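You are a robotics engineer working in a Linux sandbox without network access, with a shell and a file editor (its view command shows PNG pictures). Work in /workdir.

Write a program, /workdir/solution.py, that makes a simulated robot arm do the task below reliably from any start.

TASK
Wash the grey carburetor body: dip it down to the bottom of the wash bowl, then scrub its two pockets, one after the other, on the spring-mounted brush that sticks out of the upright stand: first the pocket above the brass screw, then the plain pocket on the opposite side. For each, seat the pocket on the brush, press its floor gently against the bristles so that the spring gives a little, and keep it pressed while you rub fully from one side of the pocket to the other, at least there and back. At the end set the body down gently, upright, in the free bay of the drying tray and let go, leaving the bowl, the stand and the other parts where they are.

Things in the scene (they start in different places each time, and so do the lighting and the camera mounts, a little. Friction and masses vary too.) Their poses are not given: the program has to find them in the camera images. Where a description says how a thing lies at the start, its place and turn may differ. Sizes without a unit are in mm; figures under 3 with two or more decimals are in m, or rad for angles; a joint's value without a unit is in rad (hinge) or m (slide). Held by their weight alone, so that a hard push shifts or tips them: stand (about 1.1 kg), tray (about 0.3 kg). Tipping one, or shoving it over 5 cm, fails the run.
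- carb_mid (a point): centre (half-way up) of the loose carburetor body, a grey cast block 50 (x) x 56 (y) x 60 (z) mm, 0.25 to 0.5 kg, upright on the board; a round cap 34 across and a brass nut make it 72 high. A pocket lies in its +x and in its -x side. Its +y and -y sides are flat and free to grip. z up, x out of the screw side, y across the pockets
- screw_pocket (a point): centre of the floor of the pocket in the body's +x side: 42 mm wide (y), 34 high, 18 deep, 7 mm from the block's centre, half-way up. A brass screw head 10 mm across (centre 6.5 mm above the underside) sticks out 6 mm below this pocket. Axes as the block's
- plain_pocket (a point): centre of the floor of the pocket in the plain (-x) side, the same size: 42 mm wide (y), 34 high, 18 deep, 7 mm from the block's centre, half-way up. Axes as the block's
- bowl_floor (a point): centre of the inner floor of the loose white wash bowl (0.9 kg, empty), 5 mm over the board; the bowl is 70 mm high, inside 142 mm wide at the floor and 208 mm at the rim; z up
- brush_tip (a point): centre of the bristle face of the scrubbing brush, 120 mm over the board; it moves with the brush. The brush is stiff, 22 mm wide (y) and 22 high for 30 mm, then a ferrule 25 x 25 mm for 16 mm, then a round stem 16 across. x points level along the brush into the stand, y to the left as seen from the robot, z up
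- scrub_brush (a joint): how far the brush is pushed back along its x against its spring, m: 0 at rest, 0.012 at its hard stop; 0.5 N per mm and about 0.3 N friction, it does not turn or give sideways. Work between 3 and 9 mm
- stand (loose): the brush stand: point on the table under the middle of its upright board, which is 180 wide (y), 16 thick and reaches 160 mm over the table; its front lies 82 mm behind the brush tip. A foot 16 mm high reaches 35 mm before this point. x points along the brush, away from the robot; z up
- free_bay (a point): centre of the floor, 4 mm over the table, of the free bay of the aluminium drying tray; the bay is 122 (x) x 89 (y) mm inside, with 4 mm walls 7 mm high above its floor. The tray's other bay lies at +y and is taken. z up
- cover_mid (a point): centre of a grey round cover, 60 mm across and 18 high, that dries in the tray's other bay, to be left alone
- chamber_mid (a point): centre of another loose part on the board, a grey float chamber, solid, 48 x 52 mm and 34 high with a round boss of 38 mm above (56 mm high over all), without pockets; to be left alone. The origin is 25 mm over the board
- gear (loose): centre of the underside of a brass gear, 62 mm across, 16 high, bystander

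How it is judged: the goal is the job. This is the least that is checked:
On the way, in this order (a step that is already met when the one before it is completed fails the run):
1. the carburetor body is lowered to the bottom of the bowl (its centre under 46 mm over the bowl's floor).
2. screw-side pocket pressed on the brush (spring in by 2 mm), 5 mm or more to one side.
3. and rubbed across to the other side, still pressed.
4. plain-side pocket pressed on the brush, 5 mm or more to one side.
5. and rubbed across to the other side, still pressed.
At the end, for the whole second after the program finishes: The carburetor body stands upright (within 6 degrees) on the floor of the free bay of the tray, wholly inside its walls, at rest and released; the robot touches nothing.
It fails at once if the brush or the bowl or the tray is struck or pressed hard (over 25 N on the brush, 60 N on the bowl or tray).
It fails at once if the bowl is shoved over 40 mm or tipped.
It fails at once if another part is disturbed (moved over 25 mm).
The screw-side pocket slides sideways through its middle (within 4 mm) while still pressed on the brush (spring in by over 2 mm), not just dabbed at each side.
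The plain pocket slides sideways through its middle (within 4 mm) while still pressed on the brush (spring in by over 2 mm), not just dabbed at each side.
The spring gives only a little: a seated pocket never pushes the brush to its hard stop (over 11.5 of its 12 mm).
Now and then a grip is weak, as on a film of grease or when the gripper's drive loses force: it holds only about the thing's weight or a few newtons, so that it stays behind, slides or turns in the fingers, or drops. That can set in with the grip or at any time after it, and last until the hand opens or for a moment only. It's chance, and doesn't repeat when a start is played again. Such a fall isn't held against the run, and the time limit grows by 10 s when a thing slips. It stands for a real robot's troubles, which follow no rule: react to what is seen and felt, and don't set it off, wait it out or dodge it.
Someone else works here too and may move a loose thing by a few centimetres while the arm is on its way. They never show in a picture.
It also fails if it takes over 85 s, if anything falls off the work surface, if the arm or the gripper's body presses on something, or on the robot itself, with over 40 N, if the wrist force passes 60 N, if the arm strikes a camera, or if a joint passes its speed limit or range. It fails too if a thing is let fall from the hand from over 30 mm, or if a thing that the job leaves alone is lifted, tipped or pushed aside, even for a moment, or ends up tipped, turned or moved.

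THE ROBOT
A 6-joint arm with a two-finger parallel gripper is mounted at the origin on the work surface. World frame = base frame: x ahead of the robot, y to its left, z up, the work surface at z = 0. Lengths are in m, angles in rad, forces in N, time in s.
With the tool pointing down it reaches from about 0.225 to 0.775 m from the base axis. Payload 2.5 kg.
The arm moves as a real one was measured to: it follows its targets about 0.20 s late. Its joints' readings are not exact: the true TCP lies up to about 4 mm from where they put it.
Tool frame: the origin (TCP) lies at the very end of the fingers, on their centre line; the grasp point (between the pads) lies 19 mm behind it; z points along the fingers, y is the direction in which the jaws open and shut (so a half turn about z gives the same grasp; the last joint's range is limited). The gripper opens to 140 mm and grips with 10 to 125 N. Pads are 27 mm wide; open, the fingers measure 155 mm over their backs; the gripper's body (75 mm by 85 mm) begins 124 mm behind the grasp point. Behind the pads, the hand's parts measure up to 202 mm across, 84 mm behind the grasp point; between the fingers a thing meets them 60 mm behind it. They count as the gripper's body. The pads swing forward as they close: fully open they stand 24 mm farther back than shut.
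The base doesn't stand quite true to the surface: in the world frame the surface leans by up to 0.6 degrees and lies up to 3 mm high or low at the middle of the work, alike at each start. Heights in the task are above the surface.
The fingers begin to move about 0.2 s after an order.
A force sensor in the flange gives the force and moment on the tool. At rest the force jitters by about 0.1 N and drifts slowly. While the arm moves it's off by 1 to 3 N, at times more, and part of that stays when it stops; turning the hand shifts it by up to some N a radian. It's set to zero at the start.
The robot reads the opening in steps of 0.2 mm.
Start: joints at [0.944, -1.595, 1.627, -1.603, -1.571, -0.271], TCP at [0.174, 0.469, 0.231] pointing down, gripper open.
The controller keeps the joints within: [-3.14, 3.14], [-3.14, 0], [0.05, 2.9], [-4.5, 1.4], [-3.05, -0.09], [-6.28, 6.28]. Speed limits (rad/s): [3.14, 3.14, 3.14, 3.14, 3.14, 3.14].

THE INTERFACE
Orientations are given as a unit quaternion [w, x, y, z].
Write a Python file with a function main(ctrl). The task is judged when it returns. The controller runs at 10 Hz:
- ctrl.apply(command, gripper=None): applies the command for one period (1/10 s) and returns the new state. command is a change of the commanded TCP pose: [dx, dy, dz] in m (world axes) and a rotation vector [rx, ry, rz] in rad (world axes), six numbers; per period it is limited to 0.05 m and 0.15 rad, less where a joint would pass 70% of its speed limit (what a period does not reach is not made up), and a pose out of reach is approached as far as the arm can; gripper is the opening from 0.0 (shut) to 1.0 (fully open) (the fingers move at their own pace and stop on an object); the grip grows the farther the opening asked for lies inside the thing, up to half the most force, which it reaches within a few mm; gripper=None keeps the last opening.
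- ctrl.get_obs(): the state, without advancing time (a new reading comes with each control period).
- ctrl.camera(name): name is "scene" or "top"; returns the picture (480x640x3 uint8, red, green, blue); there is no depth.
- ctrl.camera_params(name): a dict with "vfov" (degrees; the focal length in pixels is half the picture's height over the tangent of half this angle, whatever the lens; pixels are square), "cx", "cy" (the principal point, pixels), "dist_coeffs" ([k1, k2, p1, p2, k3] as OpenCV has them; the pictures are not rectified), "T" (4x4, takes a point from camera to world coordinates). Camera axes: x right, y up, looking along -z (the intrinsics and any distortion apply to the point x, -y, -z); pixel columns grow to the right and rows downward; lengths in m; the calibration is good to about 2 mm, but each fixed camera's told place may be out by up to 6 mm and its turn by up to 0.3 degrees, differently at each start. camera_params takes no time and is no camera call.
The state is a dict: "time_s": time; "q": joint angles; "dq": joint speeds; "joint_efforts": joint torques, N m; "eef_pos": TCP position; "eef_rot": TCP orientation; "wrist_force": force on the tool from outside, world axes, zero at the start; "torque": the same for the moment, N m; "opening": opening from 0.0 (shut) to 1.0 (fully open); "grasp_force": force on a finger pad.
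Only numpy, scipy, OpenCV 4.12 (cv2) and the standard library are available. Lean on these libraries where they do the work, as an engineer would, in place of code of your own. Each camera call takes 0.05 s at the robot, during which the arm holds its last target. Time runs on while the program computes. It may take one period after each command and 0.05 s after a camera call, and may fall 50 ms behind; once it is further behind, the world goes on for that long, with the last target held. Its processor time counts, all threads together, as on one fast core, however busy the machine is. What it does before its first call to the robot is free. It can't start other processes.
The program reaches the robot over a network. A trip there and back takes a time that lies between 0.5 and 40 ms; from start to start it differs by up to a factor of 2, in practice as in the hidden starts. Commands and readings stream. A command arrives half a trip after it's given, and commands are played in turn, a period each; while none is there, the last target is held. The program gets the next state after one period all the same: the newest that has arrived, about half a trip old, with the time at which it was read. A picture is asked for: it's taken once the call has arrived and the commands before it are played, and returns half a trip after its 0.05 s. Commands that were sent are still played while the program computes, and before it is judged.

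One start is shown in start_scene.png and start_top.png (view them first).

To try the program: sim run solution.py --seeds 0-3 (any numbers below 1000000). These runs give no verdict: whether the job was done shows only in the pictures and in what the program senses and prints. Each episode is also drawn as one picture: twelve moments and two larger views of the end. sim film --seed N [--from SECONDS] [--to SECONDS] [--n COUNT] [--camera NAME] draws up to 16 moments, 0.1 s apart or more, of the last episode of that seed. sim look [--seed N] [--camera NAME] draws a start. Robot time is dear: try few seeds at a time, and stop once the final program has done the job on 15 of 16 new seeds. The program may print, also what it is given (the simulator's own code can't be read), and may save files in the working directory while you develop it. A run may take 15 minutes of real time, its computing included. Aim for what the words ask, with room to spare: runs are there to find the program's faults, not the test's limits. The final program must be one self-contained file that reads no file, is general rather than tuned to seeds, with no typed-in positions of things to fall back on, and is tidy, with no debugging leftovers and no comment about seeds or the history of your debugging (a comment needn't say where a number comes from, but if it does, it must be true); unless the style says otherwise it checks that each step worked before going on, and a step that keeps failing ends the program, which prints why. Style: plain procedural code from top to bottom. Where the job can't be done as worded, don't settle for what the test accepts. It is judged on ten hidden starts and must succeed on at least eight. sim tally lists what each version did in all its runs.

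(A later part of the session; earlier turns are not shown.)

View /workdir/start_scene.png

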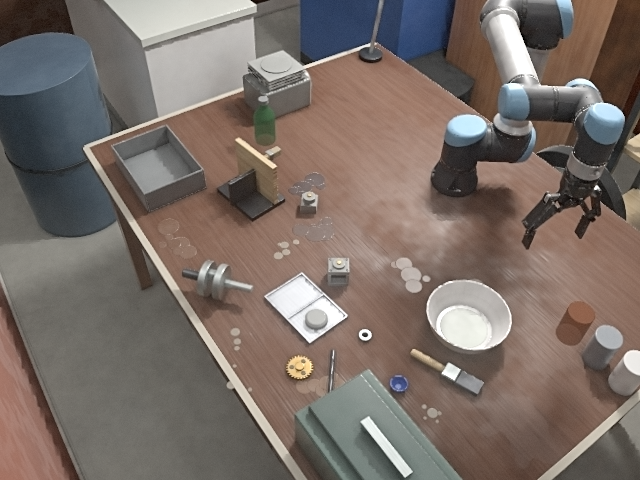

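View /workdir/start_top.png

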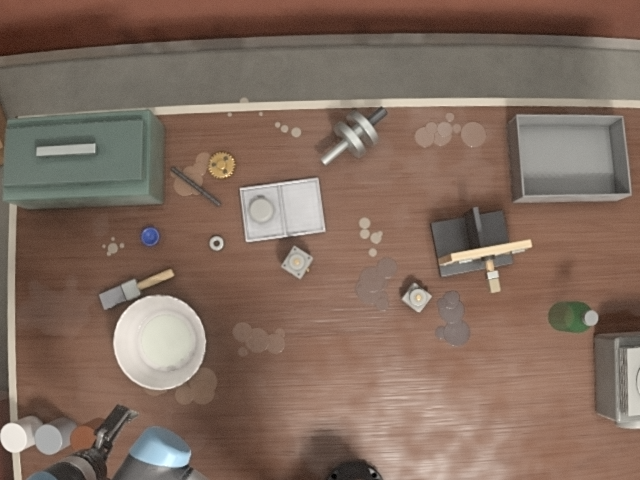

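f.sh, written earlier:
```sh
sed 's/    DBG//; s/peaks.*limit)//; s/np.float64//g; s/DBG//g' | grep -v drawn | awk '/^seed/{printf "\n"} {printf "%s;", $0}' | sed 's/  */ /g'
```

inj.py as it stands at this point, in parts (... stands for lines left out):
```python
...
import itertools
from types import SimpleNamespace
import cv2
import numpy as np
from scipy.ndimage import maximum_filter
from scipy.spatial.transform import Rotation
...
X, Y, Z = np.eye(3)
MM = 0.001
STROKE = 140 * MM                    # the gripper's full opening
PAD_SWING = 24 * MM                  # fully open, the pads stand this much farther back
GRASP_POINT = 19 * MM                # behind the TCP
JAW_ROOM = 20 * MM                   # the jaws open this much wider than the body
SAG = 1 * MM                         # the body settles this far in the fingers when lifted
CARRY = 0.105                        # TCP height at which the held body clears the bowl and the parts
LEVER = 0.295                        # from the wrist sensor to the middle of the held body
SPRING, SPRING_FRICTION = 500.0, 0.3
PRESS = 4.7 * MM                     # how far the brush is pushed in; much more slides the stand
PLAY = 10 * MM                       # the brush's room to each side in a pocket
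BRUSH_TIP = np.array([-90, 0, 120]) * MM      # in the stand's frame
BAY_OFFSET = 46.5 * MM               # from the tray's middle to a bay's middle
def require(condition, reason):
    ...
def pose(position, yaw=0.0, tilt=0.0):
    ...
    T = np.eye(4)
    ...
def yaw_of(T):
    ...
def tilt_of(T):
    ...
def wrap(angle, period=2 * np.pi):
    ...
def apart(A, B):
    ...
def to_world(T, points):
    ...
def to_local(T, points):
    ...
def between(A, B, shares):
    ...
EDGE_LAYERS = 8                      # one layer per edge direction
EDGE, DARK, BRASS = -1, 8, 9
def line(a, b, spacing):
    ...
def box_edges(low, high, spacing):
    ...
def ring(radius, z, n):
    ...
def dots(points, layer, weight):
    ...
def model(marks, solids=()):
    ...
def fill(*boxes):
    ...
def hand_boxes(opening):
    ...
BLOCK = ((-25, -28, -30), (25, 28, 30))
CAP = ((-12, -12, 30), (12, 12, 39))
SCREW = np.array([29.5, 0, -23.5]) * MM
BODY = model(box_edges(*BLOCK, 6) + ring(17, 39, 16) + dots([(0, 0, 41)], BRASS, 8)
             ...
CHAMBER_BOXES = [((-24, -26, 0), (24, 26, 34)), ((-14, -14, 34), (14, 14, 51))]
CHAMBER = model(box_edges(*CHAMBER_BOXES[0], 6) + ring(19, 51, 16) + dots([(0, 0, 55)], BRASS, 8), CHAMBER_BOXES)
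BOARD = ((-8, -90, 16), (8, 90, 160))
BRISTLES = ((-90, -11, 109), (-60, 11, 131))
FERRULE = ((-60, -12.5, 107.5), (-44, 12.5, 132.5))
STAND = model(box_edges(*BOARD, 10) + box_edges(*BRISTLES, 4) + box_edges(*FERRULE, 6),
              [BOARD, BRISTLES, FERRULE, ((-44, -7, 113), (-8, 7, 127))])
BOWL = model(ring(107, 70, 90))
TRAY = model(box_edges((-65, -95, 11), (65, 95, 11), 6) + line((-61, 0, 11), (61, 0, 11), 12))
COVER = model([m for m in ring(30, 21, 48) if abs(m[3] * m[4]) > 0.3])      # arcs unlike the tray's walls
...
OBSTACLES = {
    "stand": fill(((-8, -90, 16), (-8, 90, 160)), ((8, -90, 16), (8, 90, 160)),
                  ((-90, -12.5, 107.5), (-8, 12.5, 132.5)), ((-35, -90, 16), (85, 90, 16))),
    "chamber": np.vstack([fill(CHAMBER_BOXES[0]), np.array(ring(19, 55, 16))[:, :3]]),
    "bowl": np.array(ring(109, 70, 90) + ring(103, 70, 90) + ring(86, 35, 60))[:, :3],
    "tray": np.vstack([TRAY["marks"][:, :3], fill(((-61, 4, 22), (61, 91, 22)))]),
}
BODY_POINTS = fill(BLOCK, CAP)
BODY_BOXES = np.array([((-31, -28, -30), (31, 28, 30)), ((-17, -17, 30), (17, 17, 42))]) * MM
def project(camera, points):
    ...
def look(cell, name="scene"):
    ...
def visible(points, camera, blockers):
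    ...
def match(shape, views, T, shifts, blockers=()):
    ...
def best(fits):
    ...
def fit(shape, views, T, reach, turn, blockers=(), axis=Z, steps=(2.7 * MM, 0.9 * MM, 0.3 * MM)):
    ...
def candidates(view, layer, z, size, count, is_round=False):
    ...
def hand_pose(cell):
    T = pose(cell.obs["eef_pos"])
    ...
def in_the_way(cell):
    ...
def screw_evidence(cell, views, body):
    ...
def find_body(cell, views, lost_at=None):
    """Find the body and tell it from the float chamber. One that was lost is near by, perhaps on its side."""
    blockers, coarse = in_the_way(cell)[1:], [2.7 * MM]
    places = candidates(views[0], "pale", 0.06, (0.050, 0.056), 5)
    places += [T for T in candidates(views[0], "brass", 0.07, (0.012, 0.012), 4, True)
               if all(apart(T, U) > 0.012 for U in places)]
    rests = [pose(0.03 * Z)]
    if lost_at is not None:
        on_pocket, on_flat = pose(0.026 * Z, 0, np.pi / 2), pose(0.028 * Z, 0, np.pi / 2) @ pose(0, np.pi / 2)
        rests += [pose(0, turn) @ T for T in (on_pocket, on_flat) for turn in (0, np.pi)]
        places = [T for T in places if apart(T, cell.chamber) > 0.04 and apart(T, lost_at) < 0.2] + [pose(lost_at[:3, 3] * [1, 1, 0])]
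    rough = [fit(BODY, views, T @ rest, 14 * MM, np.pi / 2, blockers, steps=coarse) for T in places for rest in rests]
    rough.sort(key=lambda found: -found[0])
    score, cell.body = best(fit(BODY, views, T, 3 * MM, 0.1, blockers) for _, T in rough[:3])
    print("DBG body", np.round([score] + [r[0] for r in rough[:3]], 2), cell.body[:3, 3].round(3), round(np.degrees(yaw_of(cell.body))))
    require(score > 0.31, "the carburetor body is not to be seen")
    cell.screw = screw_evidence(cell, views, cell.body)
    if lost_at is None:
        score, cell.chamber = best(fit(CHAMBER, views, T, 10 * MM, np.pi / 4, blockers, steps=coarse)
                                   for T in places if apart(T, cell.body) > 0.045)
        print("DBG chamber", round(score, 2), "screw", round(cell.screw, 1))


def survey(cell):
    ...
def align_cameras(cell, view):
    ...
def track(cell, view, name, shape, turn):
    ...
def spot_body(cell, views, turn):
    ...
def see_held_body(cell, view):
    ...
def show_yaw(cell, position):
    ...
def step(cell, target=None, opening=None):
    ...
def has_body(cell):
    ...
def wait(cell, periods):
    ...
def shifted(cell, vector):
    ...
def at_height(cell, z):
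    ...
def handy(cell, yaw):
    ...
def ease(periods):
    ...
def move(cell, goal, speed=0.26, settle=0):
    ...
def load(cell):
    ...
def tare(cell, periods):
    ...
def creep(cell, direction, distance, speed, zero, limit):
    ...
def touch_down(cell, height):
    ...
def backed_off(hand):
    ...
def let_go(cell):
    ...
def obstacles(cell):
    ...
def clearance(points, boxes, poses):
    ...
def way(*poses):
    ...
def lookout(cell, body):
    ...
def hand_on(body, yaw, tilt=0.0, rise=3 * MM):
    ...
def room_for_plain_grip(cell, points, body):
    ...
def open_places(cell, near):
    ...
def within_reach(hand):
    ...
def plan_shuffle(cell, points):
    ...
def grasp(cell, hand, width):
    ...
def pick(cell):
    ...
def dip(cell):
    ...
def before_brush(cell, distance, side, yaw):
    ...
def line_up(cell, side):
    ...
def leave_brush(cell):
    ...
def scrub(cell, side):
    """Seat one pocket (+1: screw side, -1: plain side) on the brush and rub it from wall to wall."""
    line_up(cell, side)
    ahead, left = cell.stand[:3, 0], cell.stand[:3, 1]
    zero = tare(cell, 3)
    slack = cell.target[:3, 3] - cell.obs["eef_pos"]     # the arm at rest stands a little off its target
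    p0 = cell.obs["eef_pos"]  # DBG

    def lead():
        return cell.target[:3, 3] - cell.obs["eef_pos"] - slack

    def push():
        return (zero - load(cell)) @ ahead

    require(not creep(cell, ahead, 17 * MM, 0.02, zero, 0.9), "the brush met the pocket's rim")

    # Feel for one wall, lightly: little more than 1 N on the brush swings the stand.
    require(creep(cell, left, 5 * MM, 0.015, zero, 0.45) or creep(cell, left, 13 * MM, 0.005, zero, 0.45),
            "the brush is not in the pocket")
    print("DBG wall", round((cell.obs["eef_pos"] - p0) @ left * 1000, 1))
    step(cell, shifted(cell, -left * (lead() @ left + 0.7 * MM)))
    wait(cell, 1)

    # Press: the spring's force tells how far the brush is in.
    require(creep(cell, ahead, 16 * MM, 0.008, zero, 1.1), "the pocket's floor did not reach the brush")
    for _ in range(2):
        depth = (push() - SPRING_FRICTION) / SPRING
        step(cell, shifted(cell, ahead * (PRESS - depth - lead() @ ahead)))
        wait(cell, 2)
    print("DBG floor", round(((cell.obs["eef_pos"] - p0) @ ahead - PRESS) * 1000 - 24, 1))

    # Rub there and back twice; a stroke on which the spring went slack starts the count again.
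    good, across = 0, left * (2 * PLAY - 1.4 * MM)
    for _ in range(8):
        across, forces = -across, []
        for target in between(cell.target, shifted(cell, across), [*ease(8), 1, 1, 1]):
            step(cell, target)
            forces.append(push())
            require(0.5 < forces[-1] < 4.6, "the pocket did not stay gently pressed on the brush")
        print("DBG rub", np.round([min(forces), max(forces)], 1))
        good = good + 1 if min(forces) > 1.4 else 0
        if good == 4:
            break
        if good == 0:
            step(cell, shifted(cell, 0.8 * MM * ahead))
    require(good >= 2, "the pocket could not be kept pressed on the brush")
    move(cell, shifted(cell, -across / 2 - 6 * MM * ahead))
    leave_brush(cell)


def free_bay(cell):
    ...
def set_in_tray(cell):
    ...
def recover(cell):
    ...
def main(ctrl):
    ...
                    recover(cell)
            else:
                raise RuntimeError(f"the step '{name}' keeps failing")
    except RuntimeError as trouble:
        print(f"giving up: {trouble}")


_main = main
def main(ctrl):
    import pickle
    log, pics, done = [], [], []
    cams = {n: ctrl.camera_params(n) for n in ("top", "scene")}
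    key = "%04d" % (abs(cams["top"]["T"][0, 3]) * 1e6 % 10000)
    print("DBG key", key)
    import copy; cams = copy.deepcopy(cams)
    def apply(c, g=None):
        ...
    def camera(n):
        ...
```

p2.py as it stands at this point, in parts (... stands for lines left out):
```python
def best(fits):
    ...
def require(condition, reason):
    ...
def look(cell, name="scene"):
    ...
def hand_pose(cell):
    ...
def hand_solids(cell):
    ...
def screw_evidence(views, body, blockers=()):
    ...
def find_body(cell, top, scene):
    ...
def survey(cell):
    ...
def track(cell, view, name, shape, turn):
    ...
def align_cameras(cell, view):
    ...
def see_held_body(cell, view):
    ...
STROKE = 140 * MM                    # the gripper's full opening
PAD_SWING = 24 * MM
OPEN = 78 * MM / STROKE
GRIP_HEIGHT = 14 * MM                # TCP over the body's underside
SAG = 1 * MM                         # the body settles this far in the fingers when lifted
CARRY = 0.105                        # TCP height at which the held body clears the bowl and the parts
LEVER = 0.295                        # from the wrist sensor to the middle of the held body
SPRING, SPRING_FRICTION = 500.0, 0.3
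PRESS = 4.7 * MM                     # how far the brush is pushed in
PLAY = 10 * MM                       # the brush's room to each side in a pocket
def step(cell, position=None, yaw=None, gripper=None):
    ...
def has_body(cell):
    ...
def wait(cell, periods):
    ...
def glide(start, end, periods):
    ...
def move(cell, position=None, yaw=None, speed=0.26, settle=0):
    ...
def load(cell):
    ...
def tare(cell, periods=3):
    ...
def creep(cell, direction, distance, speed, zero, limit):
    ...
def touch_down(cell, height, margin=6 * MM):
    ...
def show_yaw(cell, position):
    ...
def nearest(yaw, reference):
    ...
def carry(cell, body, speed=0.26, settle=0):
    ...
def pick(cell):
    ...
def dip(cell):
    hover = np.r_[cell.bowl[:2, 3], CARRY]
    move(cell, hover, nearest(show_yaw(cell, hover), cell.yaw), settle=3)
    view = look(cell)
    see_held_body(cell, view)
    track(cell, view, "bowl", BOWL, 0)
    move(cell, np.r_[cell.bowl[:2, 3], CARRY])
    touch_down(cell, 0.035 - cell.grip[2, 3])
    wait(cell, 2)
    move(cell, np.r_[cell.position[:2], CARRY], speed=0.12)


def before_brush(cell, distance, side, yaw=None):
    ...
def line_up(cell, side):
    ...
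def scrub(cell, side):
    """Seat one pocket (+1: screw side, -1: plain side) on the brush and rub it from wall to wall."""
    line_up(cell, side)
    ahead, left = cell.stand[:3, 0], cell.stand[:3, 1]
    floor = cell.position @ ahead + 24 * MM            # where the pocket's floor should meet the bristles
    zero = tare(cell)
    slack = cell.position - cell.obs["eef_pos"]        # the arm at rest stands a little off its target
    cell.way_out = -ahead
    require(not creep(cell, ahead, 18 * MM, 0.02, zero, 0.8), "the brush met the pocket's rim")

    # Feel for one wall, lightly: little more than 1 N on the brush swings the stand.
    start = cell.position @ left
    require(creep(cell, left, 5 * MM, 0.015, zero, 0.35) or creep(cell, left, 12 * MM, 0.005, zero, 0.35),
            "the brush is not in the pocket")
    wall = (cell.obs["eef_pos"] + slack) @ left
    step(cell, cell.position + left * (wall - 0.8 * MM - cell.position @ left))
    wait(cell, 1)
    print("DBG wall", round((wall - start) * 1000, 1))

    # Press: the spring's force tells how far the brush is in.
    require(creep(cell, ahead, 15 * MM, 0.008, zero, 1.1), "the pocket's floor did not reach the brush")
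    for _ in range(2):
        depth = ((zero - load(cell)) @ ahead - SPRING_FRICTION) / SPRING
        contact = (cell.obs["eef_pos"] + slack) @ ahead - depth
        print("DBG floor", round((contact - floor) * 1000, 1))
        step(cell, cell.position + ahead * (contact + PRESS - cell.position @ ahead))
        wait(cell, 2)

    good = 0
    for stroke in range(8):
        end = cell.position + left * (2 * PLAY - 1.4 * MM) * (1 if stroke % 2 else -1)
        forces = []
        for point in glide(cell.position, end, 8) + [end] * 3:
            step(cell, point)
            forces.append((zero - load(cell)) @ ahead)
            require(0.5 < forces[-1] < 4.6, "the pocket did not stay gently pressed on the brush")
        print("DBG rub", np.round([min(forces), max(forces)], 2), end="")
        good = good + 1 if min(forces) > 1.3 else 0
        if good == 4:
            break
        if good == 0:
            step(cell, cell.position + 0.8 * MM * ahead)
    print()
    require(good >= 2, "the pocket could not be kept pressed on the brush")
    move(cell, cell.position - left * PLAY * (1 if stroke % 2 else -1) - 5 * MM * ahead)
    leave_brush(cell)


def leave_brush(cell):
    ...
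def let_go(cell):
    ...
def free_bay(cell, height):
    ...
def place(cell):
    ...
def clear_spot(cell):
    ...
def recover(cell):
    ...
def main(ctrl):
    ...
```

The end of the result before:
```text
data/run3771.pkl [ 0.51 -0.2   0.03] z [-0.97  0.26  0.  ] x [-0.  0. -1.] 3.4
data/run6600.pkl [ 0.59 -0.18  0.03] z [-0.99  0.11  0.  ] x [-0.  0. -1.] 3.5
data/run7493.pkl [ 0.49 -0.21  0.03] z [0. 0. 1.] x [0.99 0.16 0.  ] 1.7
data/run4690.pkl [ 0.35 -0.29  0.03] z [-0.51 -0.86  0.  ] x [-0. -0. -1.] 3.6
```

```bash
cd /workdir; python3 - <<'E'
s=open('sol.py').read();w=open('inj.py').read();open('inj.py','w').write(s+w[w.index('\n\n_main = main'):])
E
sim run inj.py --seeds 0,1,7,16 | tee out.txt | sh f.sh | sed 's/ rub [^;]*;//g; s/ spot [^;]*;//g'; grep drawn out.txt; sim tally | tail -7
```

```text

seed 0: ran (35.5 s, 6.83 s of it while the program computed); : {'wrist_N': 11.93, 'joint_speed': 0.61}; printed:; key 4274; survey [0.61 0.6 0.49 0.24 0.09] [-15. -2.1]; body [0.48 0.46 0.28 0.25] [0.423 0.031 0.03 ] -95; chamber 0.44 screw 4.6; align 0.33 [5.1 0.9]; track stand 0.44 [0.3 0. ] 0.0; room 21; held 0.37 0.37 [1.2 0.6] -1.3; track bowl 0.58 [0. 0.3] 0.0; 11.4 s, dip: the body has dropped out of the fingers; track stand 0.46 [0. 0.] 0.0; body [0.38 0.37 0.37 0.36] [0.456 0.446 0.031] -7; align 0.55 [-0.9 -0.3]; track stand 0.43 [0. 0.] 0.0; room 8; 17.2 s, dip: there is no room to take hold of the body; track stand 0.46 [0. 0.] 0.0; body [0.37 0.37 0.36 0.35] [0.455 0.445 0.031] -7; align 0.56 [0. 0.]; track stand 0.44 [0. 0.] 0.0; room 8; 23.8 s, dip: there is no room to take hold of the body; track stand 0.46 [0. 0.] 0.0; body [0.38 0.37 0.36 0.35] [0.455 0.445 0.031] -7; align 0.56 [0. 0.]; track stand 0.43 [0. 0.] 0.0; room 8; 29.9 s, dip: there is no room to take hold of the body; track stand 0.46 [0. 0.] 0.0; body [0.38 0.37 0.36 0.35] [0.455 0.445 0.031] -7; giving up: the step 'dip' keeps failing;
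seed 1: stopped at 85.00 s: out of time (85.0 s, 2.46 s of it while the program computed); : {'wrist_N': 11.71, 'joint_speed': 0.44}; printed:; key 6600; survey [0.61 0.55 0.46 0.27 0.1 ] [ 9.6 -3.9]; body [0.39 0.38 0.26 0.25] [ 0.517 -0.129 0.03 ] 130; chamber 0.38 screw -1.5; align 0.32 [ 0.6 -9.6]; track stand 0.46 [0.3 2.1] -0.2; room 30; held 0.41 0.42 [ 0.3 -4.2] -0.1; track bowl 0.63 [-0.3 -1.5] 0.0; touch -0.3; 16.2 s, dip: done; held 0.34 0.36 [0.6 0.6] 3.2; screw 2.8; track stand 0.49 [-0.3 -0.3] 0.0; wall 8.4; floor 0.4; 27.4 s, screw pocket: the body has dropped out of the fingers; track stand 0.47 [0.3 0. ] -0.2; body [0.46 0.46 0.4 0.38] [ 0.55 -0.192 0.026] 179; align 0.32 [-1.8 -2.1]; track stand 0.49 [ 0. -0.3] 0.0; room 6; shuffle 0.056 -38 [ 0.44 -0.2 0.03] -0.8 0.025 0.025; touch 1.1; align 0.38 [1.2 1.5]; track stand 0.48 [0. 0.] 0.0; room 30; held 0.35 0.36 [1.2 0.9] 3.7; screw 9.8; track stand 0.49 [0. 0.] 0.0; wall 10.8; floor 0.8; 72.4 s, screw pocket: done; held 0.35 0.36 [-2.1 0. ] -5.7; screw 10.4; track stand 0.48 [0. 0.6] -0.2; wall 10.1; floor 0.1;
seed 7: ran (66.05 s, 2.65 s of it while the program computed); : {'wrist_N': 14.76, 'joint_speed': 0.44}; printed:; key 3525; survey [0.63 0.58 0.51 0.26 0.13] [-7.5 5.1]; body [0.49 0.47 0.32 0.26] [ 0.431 -0.057 0.03 ] 42; chamber 0.46 screw 6.5; align 0.38 [6.3 0.9]; track stand 0.43 [0. 0.] -0.2; room 30; held 0.38 0.39 [ 2.1 -0.9] -2.0; track bowl 0.59 [3.9 0.6] 0.0; touch 0.8; 13.9 s, dip: the body has dropped out of the fingers; track stand 0.42 [0. 0.] 0.0; body [0.33 0.33 0.32 0.24] [0.468 0.419 0.035] -12; align 0.54 [-2.7 0.3]; track stand 0.42 [0.3 0.3] 0.0; room 9; held 0.37 0.37 [-0.9 -0.9] -1.2; track bowl 0.59 [-0.3 0. ] 0.0; touch -1.0; 29.5 s, dip: done; held 0.38 0.38 [-3.9 -0.6] 1.2; screw 7.2; track stand 0.43 [-0.3 -0.3] 0.0; wall 7.0; floor -4.7; 43.5 s, screw pocket: done; held 0.38 0.39 [-3.6 -0.9] -1.2; screw 8.3; track stand 0.43 [0.3 0.3] 0.0; wall 7.4; floor -4.7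; 57.9 s, plain pocket: done; held 0.42 0.42 [-3.9 -1.2] 0.8; track tray 0.56 [ 0. -0.9] -0.5; track tray 0.51 [0. 0.] 0.0; touch 1.4; bay [-0.5 2.4 -0. ]; 64.7 s, tray: done;
seed 16: ran (68.59 s, 1.37 s of it while the program computed); : {'wrist_N': 11.82, 'joint_speed': 0.48}; upsets: ['carb was moved 20 mm at 3.5 s']; printed:; key 7493; survey [0.64 0.59 0.48 0.31 0.12] [ 7.5 16.5]; body [0.4 0.39 0.31 0.27] [ 0.475 -0.207 0.03 ] 8; chamber 0.44 screw -7.4; align 0.56 [ 0. -7.2]; track stand 0.41 [0. 3.] 0.0; room 0; shuffle 0.056 -45 [ 0.38 -0.22 0.03] 0 0.025 0.025; touch -3.4; align 0.57 [0. 0.3]; track stand 0.42 [-0.3 0. ] -0.2; room 30; held 0.38 0.39 [ 0.6 -6.6] 1.3; track bowl 0.62 [ 0.3 -0.6] 0.0; touch 0.4; 28.1 s, dip: done; held 0.40 0.40 [-0.9 0.6] 1.2; screw 11.1; track stand 0.43 [0. 0.] 0.0; wall 10.9; floor 0.5; 43.9 s, screw pocket: done; held 0.41 0.42 [0. 0.3] -1.2; screw 11.8; track stand 0.42 [0.6 1.2] 0.6; wall 10.9; floor -0.0; 60.0 s, plain pocket: done; held 0.38 0.39 [-0.3 -2.7] -0.4; track tray 0.65 [-1.2 0.3] -0.3; track tray 0.6 [0. 0.] -0.2; touch 1.5; bay [-3.3 3.2 0. ]; 67.2 s, tray: done;4 run;seed 0 drawn, picture: /workdir/pics/film_99_0.png
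seed 1 drawn, picture: /workdir/pics/film_99_1.png
seed 7 drawn, picture: /workdir/pics/film_99_7.png
seed 16 drawn, picture: /workdir/pics/film_99_16.png
version 7, dev.py: 12 runs, on seeds 4,6,8,12-20; peak wrist force 30 N, highest fall 0 mm, largest shift of a thing to be left alone 0 mm
version 8, cap.py: 40 runs, on seeds 100-139; peak wrist force 0 N, highest fall 0 mm, largest shift of a thing to be left alone 0 mm
version 9, dev.py: 8 runs, on seeds 0,12,14,16-17,19-20,118; peak wrist force 62 N, highest fall 0 mm, largest shift of a thing to be left alone 0 mm
version 10, inj.py: 4 runs, on seeds 0-1,6,17; peak wrist force 67 N, highest fall 65 mm, largest shift of a thing to be left alone 126 mm
version 11, inj.py: 5 runs, on seeds 0-1,6-7,16; peak wrist force 64 N, highest fall 55 mm, largest shift of a thing to be left alone 21 mm
version 12, inj.py: 4 runs, on seeds 0-1,7,16; peak wrist force 15 N, highest fall 61 mm, largest shift of a thing to be left alone 2 mm
The program as it stands hasn't run.
```

```bash
cd /workdir; python3 - <<'E'
exec(open('ed.py').read())
rep('''    # Rub there and back twice; a stroke on which the spring went slack starts the count again.
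    good, across = 0,''','''    # Rub there and back twice, or once if a mishap has cost time. A slack stroke starts the count again.
    wanted = 4 if cell.obs["time_s"] < (48 if side > 0 else 62) else 2
    good, across = 0,''')
rep('if good == 4:','if good == wanted:')
rep('''    wait(cell, 2)
    if cell.at_brush:''','''    wait(cell, 3)
    if np.linalg.norm((hand_pose(cell) - cell.target)[:3, 3]) > 10 * MM:     # carry on from where the arm really is
        wait(cell, 4)
        cell.target = hand_pose(cell)
    if cell.at_brush:''')
save()
s=''.join(l for l in s.splitlines(True) if 'DBG' not in l)
s=s.replace('''        score, cell.chamber = best(fit(CHAMBER, views, T, 10 * MM, np.pi / 4, blockers, steps=coarse)
                                   for T in places if apart(T, cell.body) > 0.045)''','''        _, cell.chamber = best(fit(CHAMBER, views, T, 10 * MM, np.pi / 4, blockers, steps=coarse)
                               for T in places if apart(T, cell.body) > 0.045)''')
open('solution.py','w').write(s)
E
sed -n '215,$p' solution.py | head -330; awk 'length>120' solution.py
```

```bash
cd /workdir; sed -n '545,$p' solution.py
```

```text
        moved = np.float32(project(camera, p.mean(0) + shifts) - project(camera, p.mean(0)))
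        u = np.float32(uv[:, 0]) + moved[:, :1]
        v = np.float32(uv[:, 1] + 480 * np.where(is_edge, direction, marks[:, 6])) + moved[:, 1:]
        total += (cv2.remap(view["layers"], u, v, cv2.INTER_LINEAR) * np.float32(w)).sum(1)
        weight += w.sum()
    return total / weight


def best(fits):
    return max(fits, key=lambda found: found[0])


def fit(shape, views, T, reach, turn, blockers=(), axis=Z, steps=(2.7 * MM, 0.9 * MM, 0.3 * MM)):
    """The best (score, pose) near T, shifted level by up to reach and turned about axis by up to turn."""
    radius = np.linalg.norm(np.cross(shape["marks"][:, :3] @ T[:3, :3].T, axis), axis=1).max()
    for size in steps:
        n, m = int(np.ceil(reach / size)), round(turn * radius / size)
        shifts = np.mgrid[-n:n + 1, -n:n + 1, 0:1].reshape(3, -1).T * size
        shifts = shifts[np.linalg.norm(shifts, axis=1) < reach + size]
        found = []
        for angle in np.arange(-m, m + 1) * size / radius:
            U = T.copy()
            U[:3, :3] = Rotation.from_rotvec(angle * axis).as_matrix() @ T[:3, :3]
            scores = match(shape, views, U, shifts, blockers)
            found.append((scores.max(), pose(shifts[scores.argmax()]) @ U))
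        score, T = best(found)
        reach, turn = 1.4 * size, min(turn, size / radius)
    return score, T


def candidates(view, layer, z, size, count, is_round=False):
    """Poses within the arm's reach where a patch of the given size stands out at height z."""
    pitch = 4 * MM
    x, y = np.meshgrid(np.arange(0.15, 0.9, pitch), np.arange(-0.65, 0.65, pitch), indexing="ij")
    uv = np.float32(project(view["camera"], np.dstack([x, y, np.full_like(x, z)])))
    plan = cv2.remap(view[layer], uv, None, cv2.INTER_LINEAR, borderMode=cv2.BORDER_REPLICATE)
    n = int(np.hypot(*size) / 2 / pitch) + 4
    i, j = np.mgrid[-n:n + 1, -n:n + 1] * pitch
    yaws = [0.0] if is_round else np.arange(-np.pi / 2, np.pi / 2, min(0.3, 4 * pitch / max(size)))
    responses = []
    for yaw in yaws:
        c, s = np.cos(yaw), np.sin(yaw)
        outside = (np.hypot(i, j) - size[0] / 2 if is_round else
                   np.maximum(abs(c * i + s * j) - size[0] / 2, abs(c * j - s * i) - size[1] / 2))
        core, border = outside < 0, (outside >= 0) & (outside < 3 * pitch)
        responses.append(cv2.filter2D(plan, -1, np.float32(core / core.sum() - border / border.sum())))
    strongest = np.max(responses, 0) * (abs(np.hypot(x, y) - 0.5) < 0.29)
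    peaks = np.argwhere((strongest == maximum_filter(strongest, 11)) & (strongest > 0))
    peaks = sorted(map(tuple, peaks), key=lambda p: -strongest[p])[:count]
    return [pose((x[p], y[p], 0), yaws[np.argmax([r[p] for r in responses])]) for p in peaks]


def hand_pose(cell):
    T = pose(cell.obs["eef_pos"])
    T[:3, :3] = Rotation.from_quat(cell.obs["eef_rot"], scalar_first=True).as_matrix() * [1, -1, -1]
    return T


def in_the_way(cell):
    """The hand and the stand, as things that hide what lies behind them."""
    return [(hand_pose(cell), hand_boxes(cell.obs["opening"] * STROKE)), (cell.stand, STAND["solids"])]


def screw_evidence(cell, views, body):
    """Above zero if the pictures put the brass screw on the +x side of this pose."""
    evidence = 0.0
    for view, side in itertools.product(views, (1, -1)):
        point = to_world(body, SCREW * [[side, 1, 1]])
        if visible(point, view["camera"], [(body, BODY["solids"]), *in_the_way(cell)])[0]:
            patch = cv2.getRectSubPix(view["yellow"], (9, 9), project(view["camera"], point)[0])
            evidence += side * (patch[3:6, 3:6].max() - np.median(patch) - 1.2)
    return evidence


def floor_under(cell, T):
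    """The height of what a body at this place rests on: the bowl's floor, the tray's or the board."""
    in_tray = np.all(abs(to_local(cell.tray, T[:3, 3])[:2]) < [0.065, 0.095])
    return 5 * MM if apart(T, cell.bowl) < 0.07 else 4 * MM if in_tray else 0.0


def support(views, T, blockers, score):
    """A score's lead over chance, times the marks behind it: hiding marks should not make a pose look better."""
    points = to_world(T, BODY["marks"][:, :3])
    seen = sum(visible(points, view["camera"], [(T, BODY["solids"]), *blockers]) for view in views)
    return (score - 0.22) * seen @ BODY["marks"][:, 7]


def find_body(cell, views, lost_at=None):
    """Find the body and tell it from the float chamber. One that was lost is near by, perhaps on its side."""
    blockers, coarse = in_the_way(cell)[1:], [2.7 * MM]
    places = candidates(views[0], "pale", 0.06, (0.050, 0.056), 5)
    places += [T for T in candidates(views[0], "brass", 0.07, (0.012, 0.012), 4, True)
               if all(apart(T, U) > 0.012 for U in places)]
    rests, reach = [pose(0.03 * Z)], 14 * MM
    if lost_at is not None:
        on_pocket, on_flat = pose(0.026 * Z, 0, np.pi / 2), pose(0.028 * Z, 0, np.pi / 2) @ pose(0, np.pi / 2)
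        rests += [pose(0, turn) @ T for T in (on_pocket, on_flat) for turn in (0, np.pi)]
        places += candidates(views[0], "filled", 0.05, (0.056, 0.062), 8)
        places = [T for T in places if apart(T, cell.chamber) > 0.05 and apart(T, lost_at) < 0.2]
        places = [T for i, T in enumerate(places) if all(apart(T, U) > 0.02 for U in places[:i])]
        places, reach = places + [pose(lost_at[:3, 3] * [1, 1, 0])], 30 * MM
    rough = [fit(BODY, views, pose(floor_under(cell, T) * Z) @ T @ rest, reach, np.pi / 2, blockers, steps=coarse)
             for T in places for rest in rests]
    rough.sort(key=lambda found: -found[0])
    fine = [fit(BODY, views, T, 4 * MM, 0.1, blockers) for _, T in rough[:3 * len(rests)]]
    score, cell.body = max(fine, key=lambda found: support(views, found[1], blockers, found[0]))
    require(score > 0.31, "the carburetor body is not to be seen")
    cell.screw = screw_evidence(cell, views, cell.body)
    if lost_at is None:
        _, cell.chamber = best(fit(CHAMBER, views, T, 10 * MM, np.pi / 4, blockers, steps=coarse)
                               for T in places if apart(T, cell.body) > 0.045)


def survey(cell):
    """Find everything from above, and line the two cameras up with each other."""
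    views = top, scene = look(cell, "top"), look(cell)
    bowl = best(fit(BOWL, [top], T, 15 * MM, 0) for T in candidates(top, "pale", 0.07, (0.214, 0.214), 2, True))
    tray = best(fit(TRAY, [top], T, 15 * MM, 0.1) for T in candidates(top, "pale", 0.011, (0.13, 0.19), 2))
    stand = best(fit(STAND, [top], T @ pose(0, turn), 30 * MM, 0.12)
                 for T in candidates(top, "yellow", 0.16, (0.016, 0.18), 2) for turn in (0, np.pi))
    gaps = []
    for name, shape, (score, T) in (("bowl", BOWL, bowl), ("tray", TRAY, tray), ("stand", STAND, stand)):
        require(score > 0.25, f"the {name} is not to be seen")
        gaps.append((fit(shape, [scene], T, 35 * MM, 0)[1] - T)[:3, 3])
    half_gap = np.median(gaps, 0) / 2
    cell.cameras["top"]["T"][:3, 3] += half_gap
    cell.cameras["scene"]["T"][:3, 3] -= half_gap
    cell.bowl, cell.tray, cell.stand = (pose(half_gap) @ T for _, T in (bowl, tray, stand))

    shifts = np.mgrid[-30:31:2, -12:13:2, 0:1].reshape(3, -1).T * MM @ cell.tray[:3, :3].T
    cover = [match(COVER, views, cell.tray @ pose(side * BAY_OFFSET * Y), shifts).max() for side in (1, -1)]
    if cover[1] > cover[0]:
        cell.tray = cell.tray @ pose(0, np.pi)
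    find_body(cell, views)


def align_cameras(cell, view):
    """Shift the cameras, and all they have seen, so that the fingertips appear where the arm has them."""
    gap = cell.obs["opening"] * STROKE / MM / 2 + 0.6
    tip = PAD_SWING / MM * cell.obs["opening"] ** 2.5
    pads = [((-13.5, y, tip), (13.5, y + 7.5, 60)) for y in (gap, -gap - 7.5)]
    marks = [m[:7] + [3 if m[5] == 0 else 1] for pad in pads for m in box_edges(*pad, 3) if m[2] < 0.035]
    hand = hand_pose(cell)
    score, seen = fit(model(marks, pads), [view], hand, 20 * MM, 0, in_the_way(cell)[1:])
    require(score > 0.2, "the fingertips are not to be seen")
    for T in [c["T"] for c in cell.cameras.values()] + [cell.body, cell.chamber, cell.bowl, cell.tray, cell.stand]:
        T[:3, 3] += (hand - seen)[:3, 3]


def track(cell, view, name, shape, turn):
    """Find the bowl, stand or tray again, as someone may have moved it; return how far it went."""
    before = getattr(cell, name)
    score, T = fit(shape, [view], before, 65 * MM, turn, in_the_way(cell)[:1])
    require(score > 0.25, f"the {name} is no longer to be seen")
    setattr(cell, name, T)
    return apart(T, before)


def spot_body(cell, views, turn):
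    """The best (score, pose) of the loose body near its last place, by both cameras or by either."""
    blockers = in_the_way(cell)
    fits = [fit(BODY, [view], cell.body, 50 * MM, turn, blockers) for view in views]
    fits.append(fit(BODY, views, best(fits)[1], 3 * MM, 0.1, blockers))
    return best(fits)


def see_held_body(cell, view):
    """Check that the body still sits in the fingers as it was taken; return its pose in the picture."""
    expected, blockers = hand_pose(cell) @ cell.grip, in_the_way(cell)
    score, seen = fit(BODY, [view], expected, 18 * MM, 0, blockers)
    tilted_score, tilted = fit(BODY, [view], seen, 8 * MM, 0.4, blockers, expected[:3, 1])
    require(score > 0.22 and apart(seen, expected) < 10 * MM, "the body has slid in the fingers")
    require(abs(tilt_of(tilted)) < 0.2 or tilted_score < score + 0.03, "the body has turned in the fingers")
    return seen


def show_yaw(cell, position):
    """The direction in which a pocket, or the gap between the fingers, shows best to the scene camera."""
    sight = cell.cameras["scene"]["T"][:2, 3] - position[:2]
    return np.arctan2(sight[1], sight[0]) - 0.52


# ---------------------------------------------------------------- motion

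def step(cell, target=None, opening=None):
    """One control period towards a hand pose; notices a lost or weak grip."""
    target = cell.target if target is None else target
    turn = Rotation.from_matrix(target[:3, :3] @ cell.target[:3, :3].T).as_rotvec()
    cell.obs = cell.ctrl.apply([*(target - cell.target)[:3, 3], *turn], None if opening is None else opening / STROKE)
    cell.target = target
    if cell.holding:
        require(has_body(cell), "the body has dropped out of the fingers")
        require(cell.obs["grasp_force"] > 40, "the grip has gone weak")


def has_body(cell):
    return (cell.width is not None and cell.obs["grasp_force"] > 1
            and abs(cell.obs["opening"] * STROKE + MM - cell.width) < 3 * MM)


def wait(cell, periods):
    for _ in range(periods):
        step(cell)


def shifted(cell, vector):
    return pose(vector) @ cell.target


def at_height(cell, z):
    return shifted(cell, (z - cell.target[2, 3]) * Z)


def handy(cell, yaw):
    """yaw or its opposite: the shorter turn for the hand, with a leaning to unwind the last joint."""
    reference = yaw_of(cell.target) + 0.25 * cell.obs["q"][5]
    return reference + wrap(yaw - reference, np.pi)


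def ease(periods):
    return (1 - np.cos(np.pi * np.arange(1, periods + 1) / periods)) / 2


def move(cell, goal, speed=0.26, settle=0):
    start = cell.target
    turn, lean = wrap(yaw_of(goal) - yaw_of(start)), tilt_of(goal) - tilt_of(start)
    swing = np.arctan2(goal[1, 3], goal[0, 3]) - np.arctan2(start[1, 3], start[0, 3])
    wound = cell.obs["q"][5] + swing                    # go the other way round if the last joint nears its limit
    turn = min(turn + np.array([0, 2, -2]) * np.pi, key=lambda t: abs(t) + 4 * max(0, abs(wound - t) - 4.3))
    distance = np.linalg.norm((goal - start)[:3, 3])
    seconds = max(distance / speed, np.sqrt(distance / 0.2), np.hypot(turn, lean) / 0.92,
                  (abs(turn) + abs(swing)) / 1.2, abs(lean) / 0.55, 0.1)
    for s in ease(int(np.ceil(10 * seconds))):
        step(cell, pose(start[:3, 3] + s * (goal - start)[:3, 3], yaw_of(start) + s * turn, tilt_of(start) + s * lean))
    wait(cell, settle)
    if settle > 2:
        require(np.abs(hand_pose(cell) - goal)[:3, 3].max() < 10 * MM, "the arm did not arrive")


def load(cell):
    """Force on the body. The level part comes from the moment, which is far steadier than the force."""
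    mx, my, _ = cell.obs["torque"]
    return np.array([-my / LEVER, mx / LEVER, cell.obs["wrist_force"][2]])


def tare(cell, periods):
    readings = []
    for _ in range(periods):
        step(cell)
        readings.append(load(cell))
    return np.mean(readings, 0)


def creep(cell, direction, distance, speed, zero, limit):
    """Advance until something pushes back with the limit; return whether it did."""
    periods = max(1, round(10 * distance / speed))
    for i in range(periods + 2):
        step(cell, shifted(cell, direction * distance / periods * (i < periods)))
        if (zero - load(cell)) @ direction > limit:
            return True
    return False


def touch_down(cell, height):
    """Lower the held body until it stands; return the TCP's height there less the expected one."""
    move(cell, at_height(cell, height + 6 * MM), speed=0.12, settle=2)
    require(creep(cell, -Z, 20 * MM, 0.009, tare(cell, 2), 2.5), "the body found nothing to stand on")
    touch = cell.obs["eef_pos"][2]
    step(cell, at_height(cell, touch + 0.2 * MM))
    return touch - height


def backed_off(hand):
    """The hand drawn back along its fingers until they are over the body."""
    return hand @ pose((0.072 + 0.015 * abs(hand[2, 0])) / hand[2, 2] * Z)


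def let_go(cell):
    cell.holding, cell.body = False, hand_pose(cell) @ cell.grip
    if cell.body[2, 2] > 0.9:
        cell.body = pose(np.r_[cell.body[:2, 3], 0.03 + floor_under(cell, cell.body)], yaw_of(cell.body))
    for opening in (cell.width + 6 * MM, None, None, cell.width + JAW_ROOM, None, None):
        step(cell, opening=opening)
    cell.width = None
    move(cell, backed_off(cell.target), speed=0.12)


# ---------------------------------------------------------------- planning a grip

def obstacles(cell):
    points = np.vstack([to_world(getattr(cell, name), points) for name, points in OBSTACLES.items()])
    return points[np.linalg.norm(points - cell.body[:3, 3], axis=1) < 0.3]


def clearance(points, boxes, poses):
    """The least distance from the points to the boxes over all these poses; 0 if it is too little."""
    least = 0.03
    for T in poses:
        p = to_local(T, points)
        p = p[np.all((p > boxes.min((0, 1)) - 0.03) & (p < boxes.max((0, 1)) + 0.03), axis=1)]
        outside = np.maximum(np.maximum(boxes[:, :1] - p, p - boxes[:, 1:]), 0)
        least = np.linalg.norm(outside, axis=-1).min(initial=least)
        if least < 4 * MM:
            return 0.0
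    return least


def way(*poses):
    """Poses about 12 mm or 0.15 rad apart along a chain of straight moves."""
    for A, B in zip(poses, poses[1:]):
        count = max(np.linalg.norm((B - A)[:3, 3]) / 0.012, np.linalg.norm((B - A)[:3, :3]) / 0.2, 1)
        yield from between(A, B, np.linspace(0, 1, int(count) + 2)[1:])


def lookout(cell, body):
    """A place over the body, or as near as the stand allows, where the hand can turn freely."""
    x, y, _ = to_local(cell.stand, body[:3, 3])
    x = min(x, -0.18) if abs(y) < 0.1 else min(x, -0.1) if abs(y) < 0.18 else x
    return to_world(cell.stand, np.array([x, y, 0.115]))


def hand_on(body, yaw, tilt=0.0, rise=3 * MM):
    """The hand's pose that puts the grasp point this far up the body from its middle."""
    point = body[:3, 3] + rise * body[:3, 2]
    point[2] = max(point[2], 0.033)
    return pose(point, yaw, tilt) @ pose(-GRASP_POINT * Z)


def room_for_plain_grip(cell, points, body):
    """The clearance when the upright body is taken from straight above and lifted away."""
```

```text
    hand = hand_on(body, yaw_of(body))
    route = [hand, *way(hand, pose(np.r_[hand[:2, 3], CARRY], yaw_of(hand)), pose(lookout(cell, body), yaw_of(hand)))]
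    grip = np.linalg.inv(hand) @ body
    return min(clearance(points, hand_boxes(56 * MM + JAW_ROOM), route),
               clearance(points, BODY_BOXES, [T @ grip for T in route if T[2, 3] > 0.04]))


def open_places(cell, near):
    """Places on the board, nearest first, where the body can be stood and taken from above at any yaw."""
    grid = np.mgrid[0.2:0.7:0.02, -0.5:0.5:0.02, 0.03:0.031].reshape(3, -1).T
    free = (abs(np.hypot(grid[:, 0], grid[:, 1]) - 0.46) < 0.14) & (to_local(cell.stand, grid)[:, 0] < -0.185)
    for T, room in ((cell.chamber, 0.11), (cell.bowl, 0.19), (cell.tray, 0.18)):
        free &= np.linalg.norm((grid - T[:3, 3])[:, :2], axis=1) > room
    return sorted(grid[free], key=lambda p: np.linalg.norm(p - near))


def within_reach(hand):
    """Whether the hand leans little enough, and the wrist stays far enough from the shoulder."""
    lean = abs(tilt_of(hand))
    least = max(0.22, 0.17 + 0.155 * lean - 0.6 * hand[2, 3])
    return lean < 0.93 and np.hypot(*to_world(hand, 0.39 * Z)[:2]) > least


def plan_shuffle(cell, points):
    """For a body that is hemmed in or lying: a slanted or crosswise grip, and a way to stand it in the open."""
    body, options = cell.body, []
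    upright = pose(0)
    upright[:3, :3] = Rotation.align_vectors([Z], [body[:3, 2]])[0].as_matrix() @ body[:3, :3]
    with_body = np.vstack([points, to_world(body, BODY_POINTS)])
    for (axis, width), tilt, rise in itertools.product(((1, 56 * MM), (0, 50 * MM)),
                                                       np.radians(np.arange(-45, 46, 7.5)), (3 * MM, 15 * MM)):
        if abs(body[2, axis]) > 0.5 or (axis == 0 and rise < 10 * MM):      # across the pockets only the top rim holds
            continue
        yaw = handy(cell, np.arctan2(body[1, axis], body[0, axis]) - np.pi / 2)
        hand = hand_on(body, yaw, tilt, rise)
        if within_reach(hand) and abs(tilt_of(upright @ np.linalg.inv(body) @ hand)) < 0.93:
            boxes, entry = hand_boxes(width + JAW_ROOM), backed_off(hand)
            room = clearance(points, boxes, way(entry, hand))
            room = room and min(room, clearance(with_body, boxes, way(cell.target, entry)) * 1.5)
            lean_away = apart(hand @ pose(0.39 * Z), cell.start) - apart(hand, cell.start)
            merit = min(room, 18 * MM) - 5 * MM * abs(tilt) - 2 * MM * (axis == 0) - 0.01 * lean_away
            if room:
                options.append((merit, hand, width))

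    places = open_places(cell, body[:3, 3])[:70:7]
    lifts = [(0.025, 0.025), (0.025, 0.06), (0.085, 0.085)]      # at the start, and once on the way
    for _, hand, width in sorted(options, key=lambda option: -option[0])[:6]:
        grip, boxes = np.linalg.inv(hand) @ body, hand_boxes(width + JAW_ROOM)
        up = hand[:3, 2] / hand[2, 2]                    # lift back along the fingers, the way they came
        for turn, (first, second), place in itertools.product((0, -0.8, 0.8, -1.6, 1.6), lifts, places):
            goal = pose(place, turn) @ upright @ np.linalg.inv(grip)
            if not within_reach(goal):
                continue
            out = pose(np.r_[(0.7 * (place - body[:3, 3]) + 0.3 * first * up)[:2], second]) @ hand
            route = [pose(first * up) @ hand, out, pose(second * Z) @ goal]
            if (all(map(within_reach, between(*route[1:], (0, 0.3, 0.6))))
                    and clearance(points, boxes, way(goal, backed_off(goal)))
                    and clearance(points, BODY_BOXES, (T @ grip for T in way(pose(0.02 * up) @ hand, *route, goal)))
                    and clearance(points, boxes, way(hand, *route, goal))):
                return hand, width, route, goal[2, 3]
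    raise RuntimeError("there is no room to take hold of the body")


# ---------------------------------------------------------------- the job

def grasp(cell, hand, width):
    """Take the body with this hand pose; return False if it turns out to have been moved."""
    step(cell, opening=width + JAW_ROOM)
    move(cell, backed_off(hand), speed=0.15, settle=2)
    score, seen = spot_body(cell, [look(cell)], 0.3)     # a finger may hide it, so only a clear sighting counts
    if score > 0.33 and apart(seen, cell.body) > 7 * MM:
        cell.body = seen
        return False
    inwards, zero = -hand[:3, 2], tare(cell, 1)
    move(cell, shifted(cell, 20 * MM * inwards))
    if (creep(cell, inwards, 16 * MM, 0.025, zero, 6)
            or creep(cell, inwards, (hand - cell.target)[:3, 3] @ inwards, 0.06, zero, 6)):
        step(cell, shifted(cell, -15 * MM * inwards))
        move(cell, backed_off(hand), speed=0.12)
        raise RuntimeError("the fingers met something on their way to the body")
    # Closing no farther than needed keeps the jaws from seizing the brush should the body fall out.
    for opening in (width + 4 * MM, None, width - 6 * MM, width - 10 * MM, None, None, None):
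        step(cell, opening=opening)
    cell.width = width
    require(has_body(cell), "the fingers did not close on the body's sides")
    # The jaws have centred and squared the body, so only its turn and height are kept.
    grip = np.linalg.inv(hand_pose(cell)) @ pose(-SAG * Z) @ cell.body
    cell.grip = np.linalg.inv(hand) @ cell.body
    cell.grip[2, 3] = grip[2, 3]
    cell.holding = True
    return True


def pick(cell):
    """End up holding the upright body from straight above by its flat sides, clear of the stand."""
    for _ in range(4):
        step(cell, opening=56 * MM + JAW_ROOM)
        place = lookout(cell, cell.body)
        move(cell, pose(place, handy(cell, show_yaw(cell, place))), settle=4)
        views = [look(cell), look(cell, "top")]
        align_cameras(cell, views[0])
        track(cell, views[0], "stand", STAND, 0.15)
        score, seen = fit(STAND, views[1:], cell.stand, 8 * MM, 0, in_the_way(cell)[:1])
        if score > 0.3:                                  # make the cameras agree where the stand hides things
            cell.cameras["top"]["T"][:3, 3] += (cell.stand - seen)[:3, 3]
        score, cell.body = spot_body(cell, views, 0.6)
        require(score > 0.25, "the body is no longer where it was")
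        points = obstacles(cell)
        if cell.body[2, 2] > 0.9 and room_for_plain_grip(cell, points, cell.body) > 7 * MM:
            yaw = handy(cell, yaw_of(cell.body))
            place = lookout(cell, cell.body)
            move(cell, pose(place, yaw))
            if grasp(cell, hand_on(cell.body, yaw), 56 * MM):
                move(cell, at_height(cell, CARRY), speed=0.12)
                move(cell, pose(np.r_[place[:2], CARRY], yaw))
                return
        else:
            hand, width, route, height = plan_shuffle(cell, points)
            if grasp(cell, hand, width):
                for target in route:
                    move(cell, target, speed=0.15)
                touch_down(cell, height + 2 * MM)
                let_go(cell)
    raise RuntimeError("the body could not be taken from above")


def dip(cell):
    hover = np.r_[cell.bowl[:2, 3], CARRY]
    move(cell, pose(hover, handy(cell, show_yaw(cell, hover))), settle=3)
    view = look(cell)
    see_held_body(cell, view)
    track(cell, view, "bowl", BOWL, 0)
    move(cell, pose(np.r_[cell.bowl[:2, 3], CARRY], yaw_of(cell.target)))
    require(touch_down(cell, 0.035 - cell.grip[2, 3]) < 5.5 * MM, "the body did not reach the bowl's floor")
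    wait(cell, 2)
    move(cell, at_height(cell, CARRY), speed=0.12)


def before_brush(cell, distance, side, yaw):
    """The hand's pose that holds the body's middle this far before the brush tip, one pocket turned to yaw."""
    body = pose(to_world(cell.stand, BRUSH_TIP - distance * X), yaw + np.pi * (side < 0))
    return body @ np.linalg.inv(cell.grip)


def line_up(cell, side):
    """Show a pocket and the brush to the camera, then bring the pocket's rim 6 mm before the brush."""
    for _ in range(4):
        if cell.screw < 0:
            cell.grip, cell.screw = cell.grip @ pose(0, np.pi), -cell.screw
        move(cell, before_brush(cell, 0.10, side, show_yaw(cell, cell.stand[:3, 3])), settle=4)
        view = look(cell)
        seen = see_held_body(cell, view)
        cell.screw += screw_evidence(cell, [view], seen)
        if track(cell, view, "stand", STAND, 0.25) < 15 * MM and cell.screw > 0:
            break
    else:
        raise RuntimeError("the pocket and the brush could not be lined up")
    correction = pose((hand_pose(cell) @ cell.grip - seen)[:3, 3])
    move(cell, correction @ before_brush(cell, 0.070, side, yaw_of(cell.stand)))
    cell.at_brush = True
    move(cell, correction @ before_brush(cell, 0.031, side, yaw_of(cell.stand)), settle=2)


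def leave_brush(cell):
    move(cell, shifted(cell, -0.08 * cell.stand[:3, 0]), speed=0.12)
    cell.at_brush = False


def scrub(cell, side):
    """Seat one pocket (+1: screw side, -1: plain side) on the brush and rub it from wall to wall."""
    line_up(cell, side)
    ahead, left = cell.stand[:3, 0], cell.stand[:3, 1]
    zero = tare(cell, 3)
    slack = cell.target[:3, 3] - cell.obs["eef_pos"]     # the arm at rest stands a little off its target

    def lead():
        return cell.target[:3, 3] - cell.obs["eef_pos"] - slack

    def push():
        return (zero - load(cell)) @ ahead

    require(not creep(cell, ahead, 17 * MM, 0.02, zero, 0.9), "the brush met the pocket's rim")

    # Feel for one wall, lightly: little more than 1 N on the brush swings the stand.
    require(creep(cell, left, 5 * MM, 0.015, zero, 0.45) or creep(cell, left, 13 * MM, 0.005, zero, 0.45),
            "the brush is not in the pocket")
    step(cell, shifted(cell, -left * (lead() @ left + 0.7 * MM)))
    wait(cell, 1)

    # Press: the spring's force tells how far the brush is in.
    require(creep(cell, ahead, 16 * MM, 0.008, zero, 1.1), "the pocket's floor did not reach the brush")
    for _ in range(2):
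        depth = (push() - SPRING_FRICTION) / SPRING
        step(cell, shifted(cell, ahead * (PRESS - depth - lead() @ ahead)))
        wait(cell, 2)

    # Rub there and back twice, or once if a mishap has cost time. A slack stroke starts the count again.
    wanted = 4 if cell.obs["time_s"] < (48 if side > 0 else 62) else 2
    good, across = 0, left * (2 * PLAY - 1.4 * MM)
    for _ in range(8):
        across, forces = -across, []
        for target in between(cell.target, shifted(cell, across), [*ease(8), 1, 1, 1]):
            step(cell, target)
            forces.append(push())
            require(0.5 < forces[-1] < 4.6, "the pocket did not stay gently pressed on the brush")
        good = good + 1 if min(forces) > 1.4 else 0
        if good == wanted:
            break
        if good == 0:
            step(cell, shifted(cell, 0.8 * MM * ahead))
    require(good >= 2, "the pocket could not be kept pressed on the brush")
    move(cell, shifted(cell, -across / 2 - 6 * MM * ahead))
    leave_brush(cell)


def free_bay(cell):
    """The body's pose in the free bay, with the jaws along the bay, away from the stand and the cover."""
    return cell.tray @ pose([0, -BAY_OFFSET, 0.034], np.pi / 2)


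def set_in_tray(cell):
    if to_local(cell.stand, cell.target[:3, 3])[0] < -0.1:       # go round the stand's board
        beside = to_local(cell.stand, free_bay(cell)[:3, 3])[1]
        corner = to_world(cell.stand, np.array([-0.17, np.copysign(max(abs(beside), 0.18), beside), CARRY]))
        move(cell, pose(corner, handy(cell, show_yaw(cell, corner))), settle=3)
        view = look(cell)
        see_held_body(cell, view)
        track(cell, view, "tray", TRAY, 0.25)
    for _ in range(3):
        bay = free_bay(cell)
        move(cell, pose(np.r_[bay[:2, 3], CARRY], handy(cell, yaw_of(bay))), settle=1)
        if track(cell, look(cell), "tray", TRAY, 0.25) < 4 * MM:
            break
    else:
        raise RuntimeError("the tray keeps moving")
    require(touch_down(cell, bay[2, 3] - cell.grip[2, 3]) < 5.5 * MM, "the body is not on the tray's floor")
    let_go(cell)
    move(cell, at_height(cell, 0.14), settle=2)
    score, cell.body = spot_body(cell, [look(cell)], 0.2)
    error = to_local(bay, cell.body[:3, 3])
    require(score > 0.22 and abs(error[0]) < 11 * MM and abs(error[1]) < 25 * MM,
            "the body is not seen standing inside the bay")


def recover(cell):
    """After a failed step: get clear; stand the body down if it is still held, or else look for it."""
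    lost_at = cell.body if cell.width is None else hand_pose(cell)
    cell.holding = False
    wait(cell, 3)
    if np.linalg.norm((hand_pose(cell) - cell.target)[:3, 3]) > 10 * MM:     # carry on from where the arm really is
        wait(cell, 4)
        cell.target = hand_pose(cell)
    if cell.at_brush:
        leave_brush(cell)
    here = cell.target[:3, 3]
    over_floor = apart(cell.target, cell.bowl) < 0.03 or apart(cell.target, free_bay(cell)) < 0.01
    if has_body(cell) and here[2] > 0.07 and not over_floor and apart(cell.target, cell.body) > 0.01:
        place = (open_places(cell, here) + [cell.body[:3, 3]])[0]
        move(cell, shifted(cell, np.r_[place[:2], CARRY + 0.02] - here))
    if has_body(cell):                                   # it may hang lower in the fingers than it did
        move(cell, at_height(cell, min(cell.target[2, 3], 0.07)), speed=0.12, settle=2)
        zero, landed = tare(cell, 1), False
        while has_body(cell) and not landed and (cell.target @ cell.grip)[2, 3] > 0.027:
            step(cell, shifted(cell, -1.8 * MM * Z))
            landed = (load(cell) - zero)[2] > 3
        step(cell, at_height(cell, cell.obs["eef_pos"][2]))
    if has_body(cell):
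        let_go(cell)
        if not 0.2 < cell.body[2, 2] < 0.9:              # it rests as it was held
            return
    cell.width = None
    for _ in range(4):
        step(cell, opening=56 * MM + JAW_ROOM)
    if cell.target[2, 3] < 0.08:
        move(cell, backed_off(cell.target), speed=0.12)
    move(cell, pose(np.r_[lookout(cell, cell.target)[:2], 0.2], yaw_of(cell.target)), speed=0.15)
    move(cell, pose(cell.start[:3, 3], yaw_of(cell.target)), settle=1)
    views = [look(cell, "top"), look(cell)]
    track(cell, views[1], "stand", STAND, 0.25)
    find_body(cell, views, lost_at)


def main(ctrl):
    cell = SimpleNamespace(ctrl=ctrl, obs=ctrl.get_obs(), holding=False, at_brush=False, width=None,
                           cameras={name: ctrl.camera_params(name) for name in ("top", "scene")})
    cell.start = cell.target = hand_pose(cell)
    steps = [("dip", dip, ()), ("screw pocket", scrub, (1,)), ("plain pocket", scrub, (-1,)), ("tray", set_in_tray, ())]
    try:
        survey(cell)
        for name, action, arguments in steps:
            for _ in range(4):
                try:
                    if not cell.holding:
                        pick(cell)
                    action(cell, *arguments)
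                    print(f"{cell.obs['time_s']:.1f} s, {name}: done")
                    break
                except RuntimeError as trouble:
                    print(f"{cell.obs['time_s']:.1f} s, {name}: {trouble}")
                    recover(cell)
            else:
                raise RuntimeError(f"the step '{name}' keeps failing")
    except RuntimeError as trouble:
        print(f"giving up: {trouble}")
```

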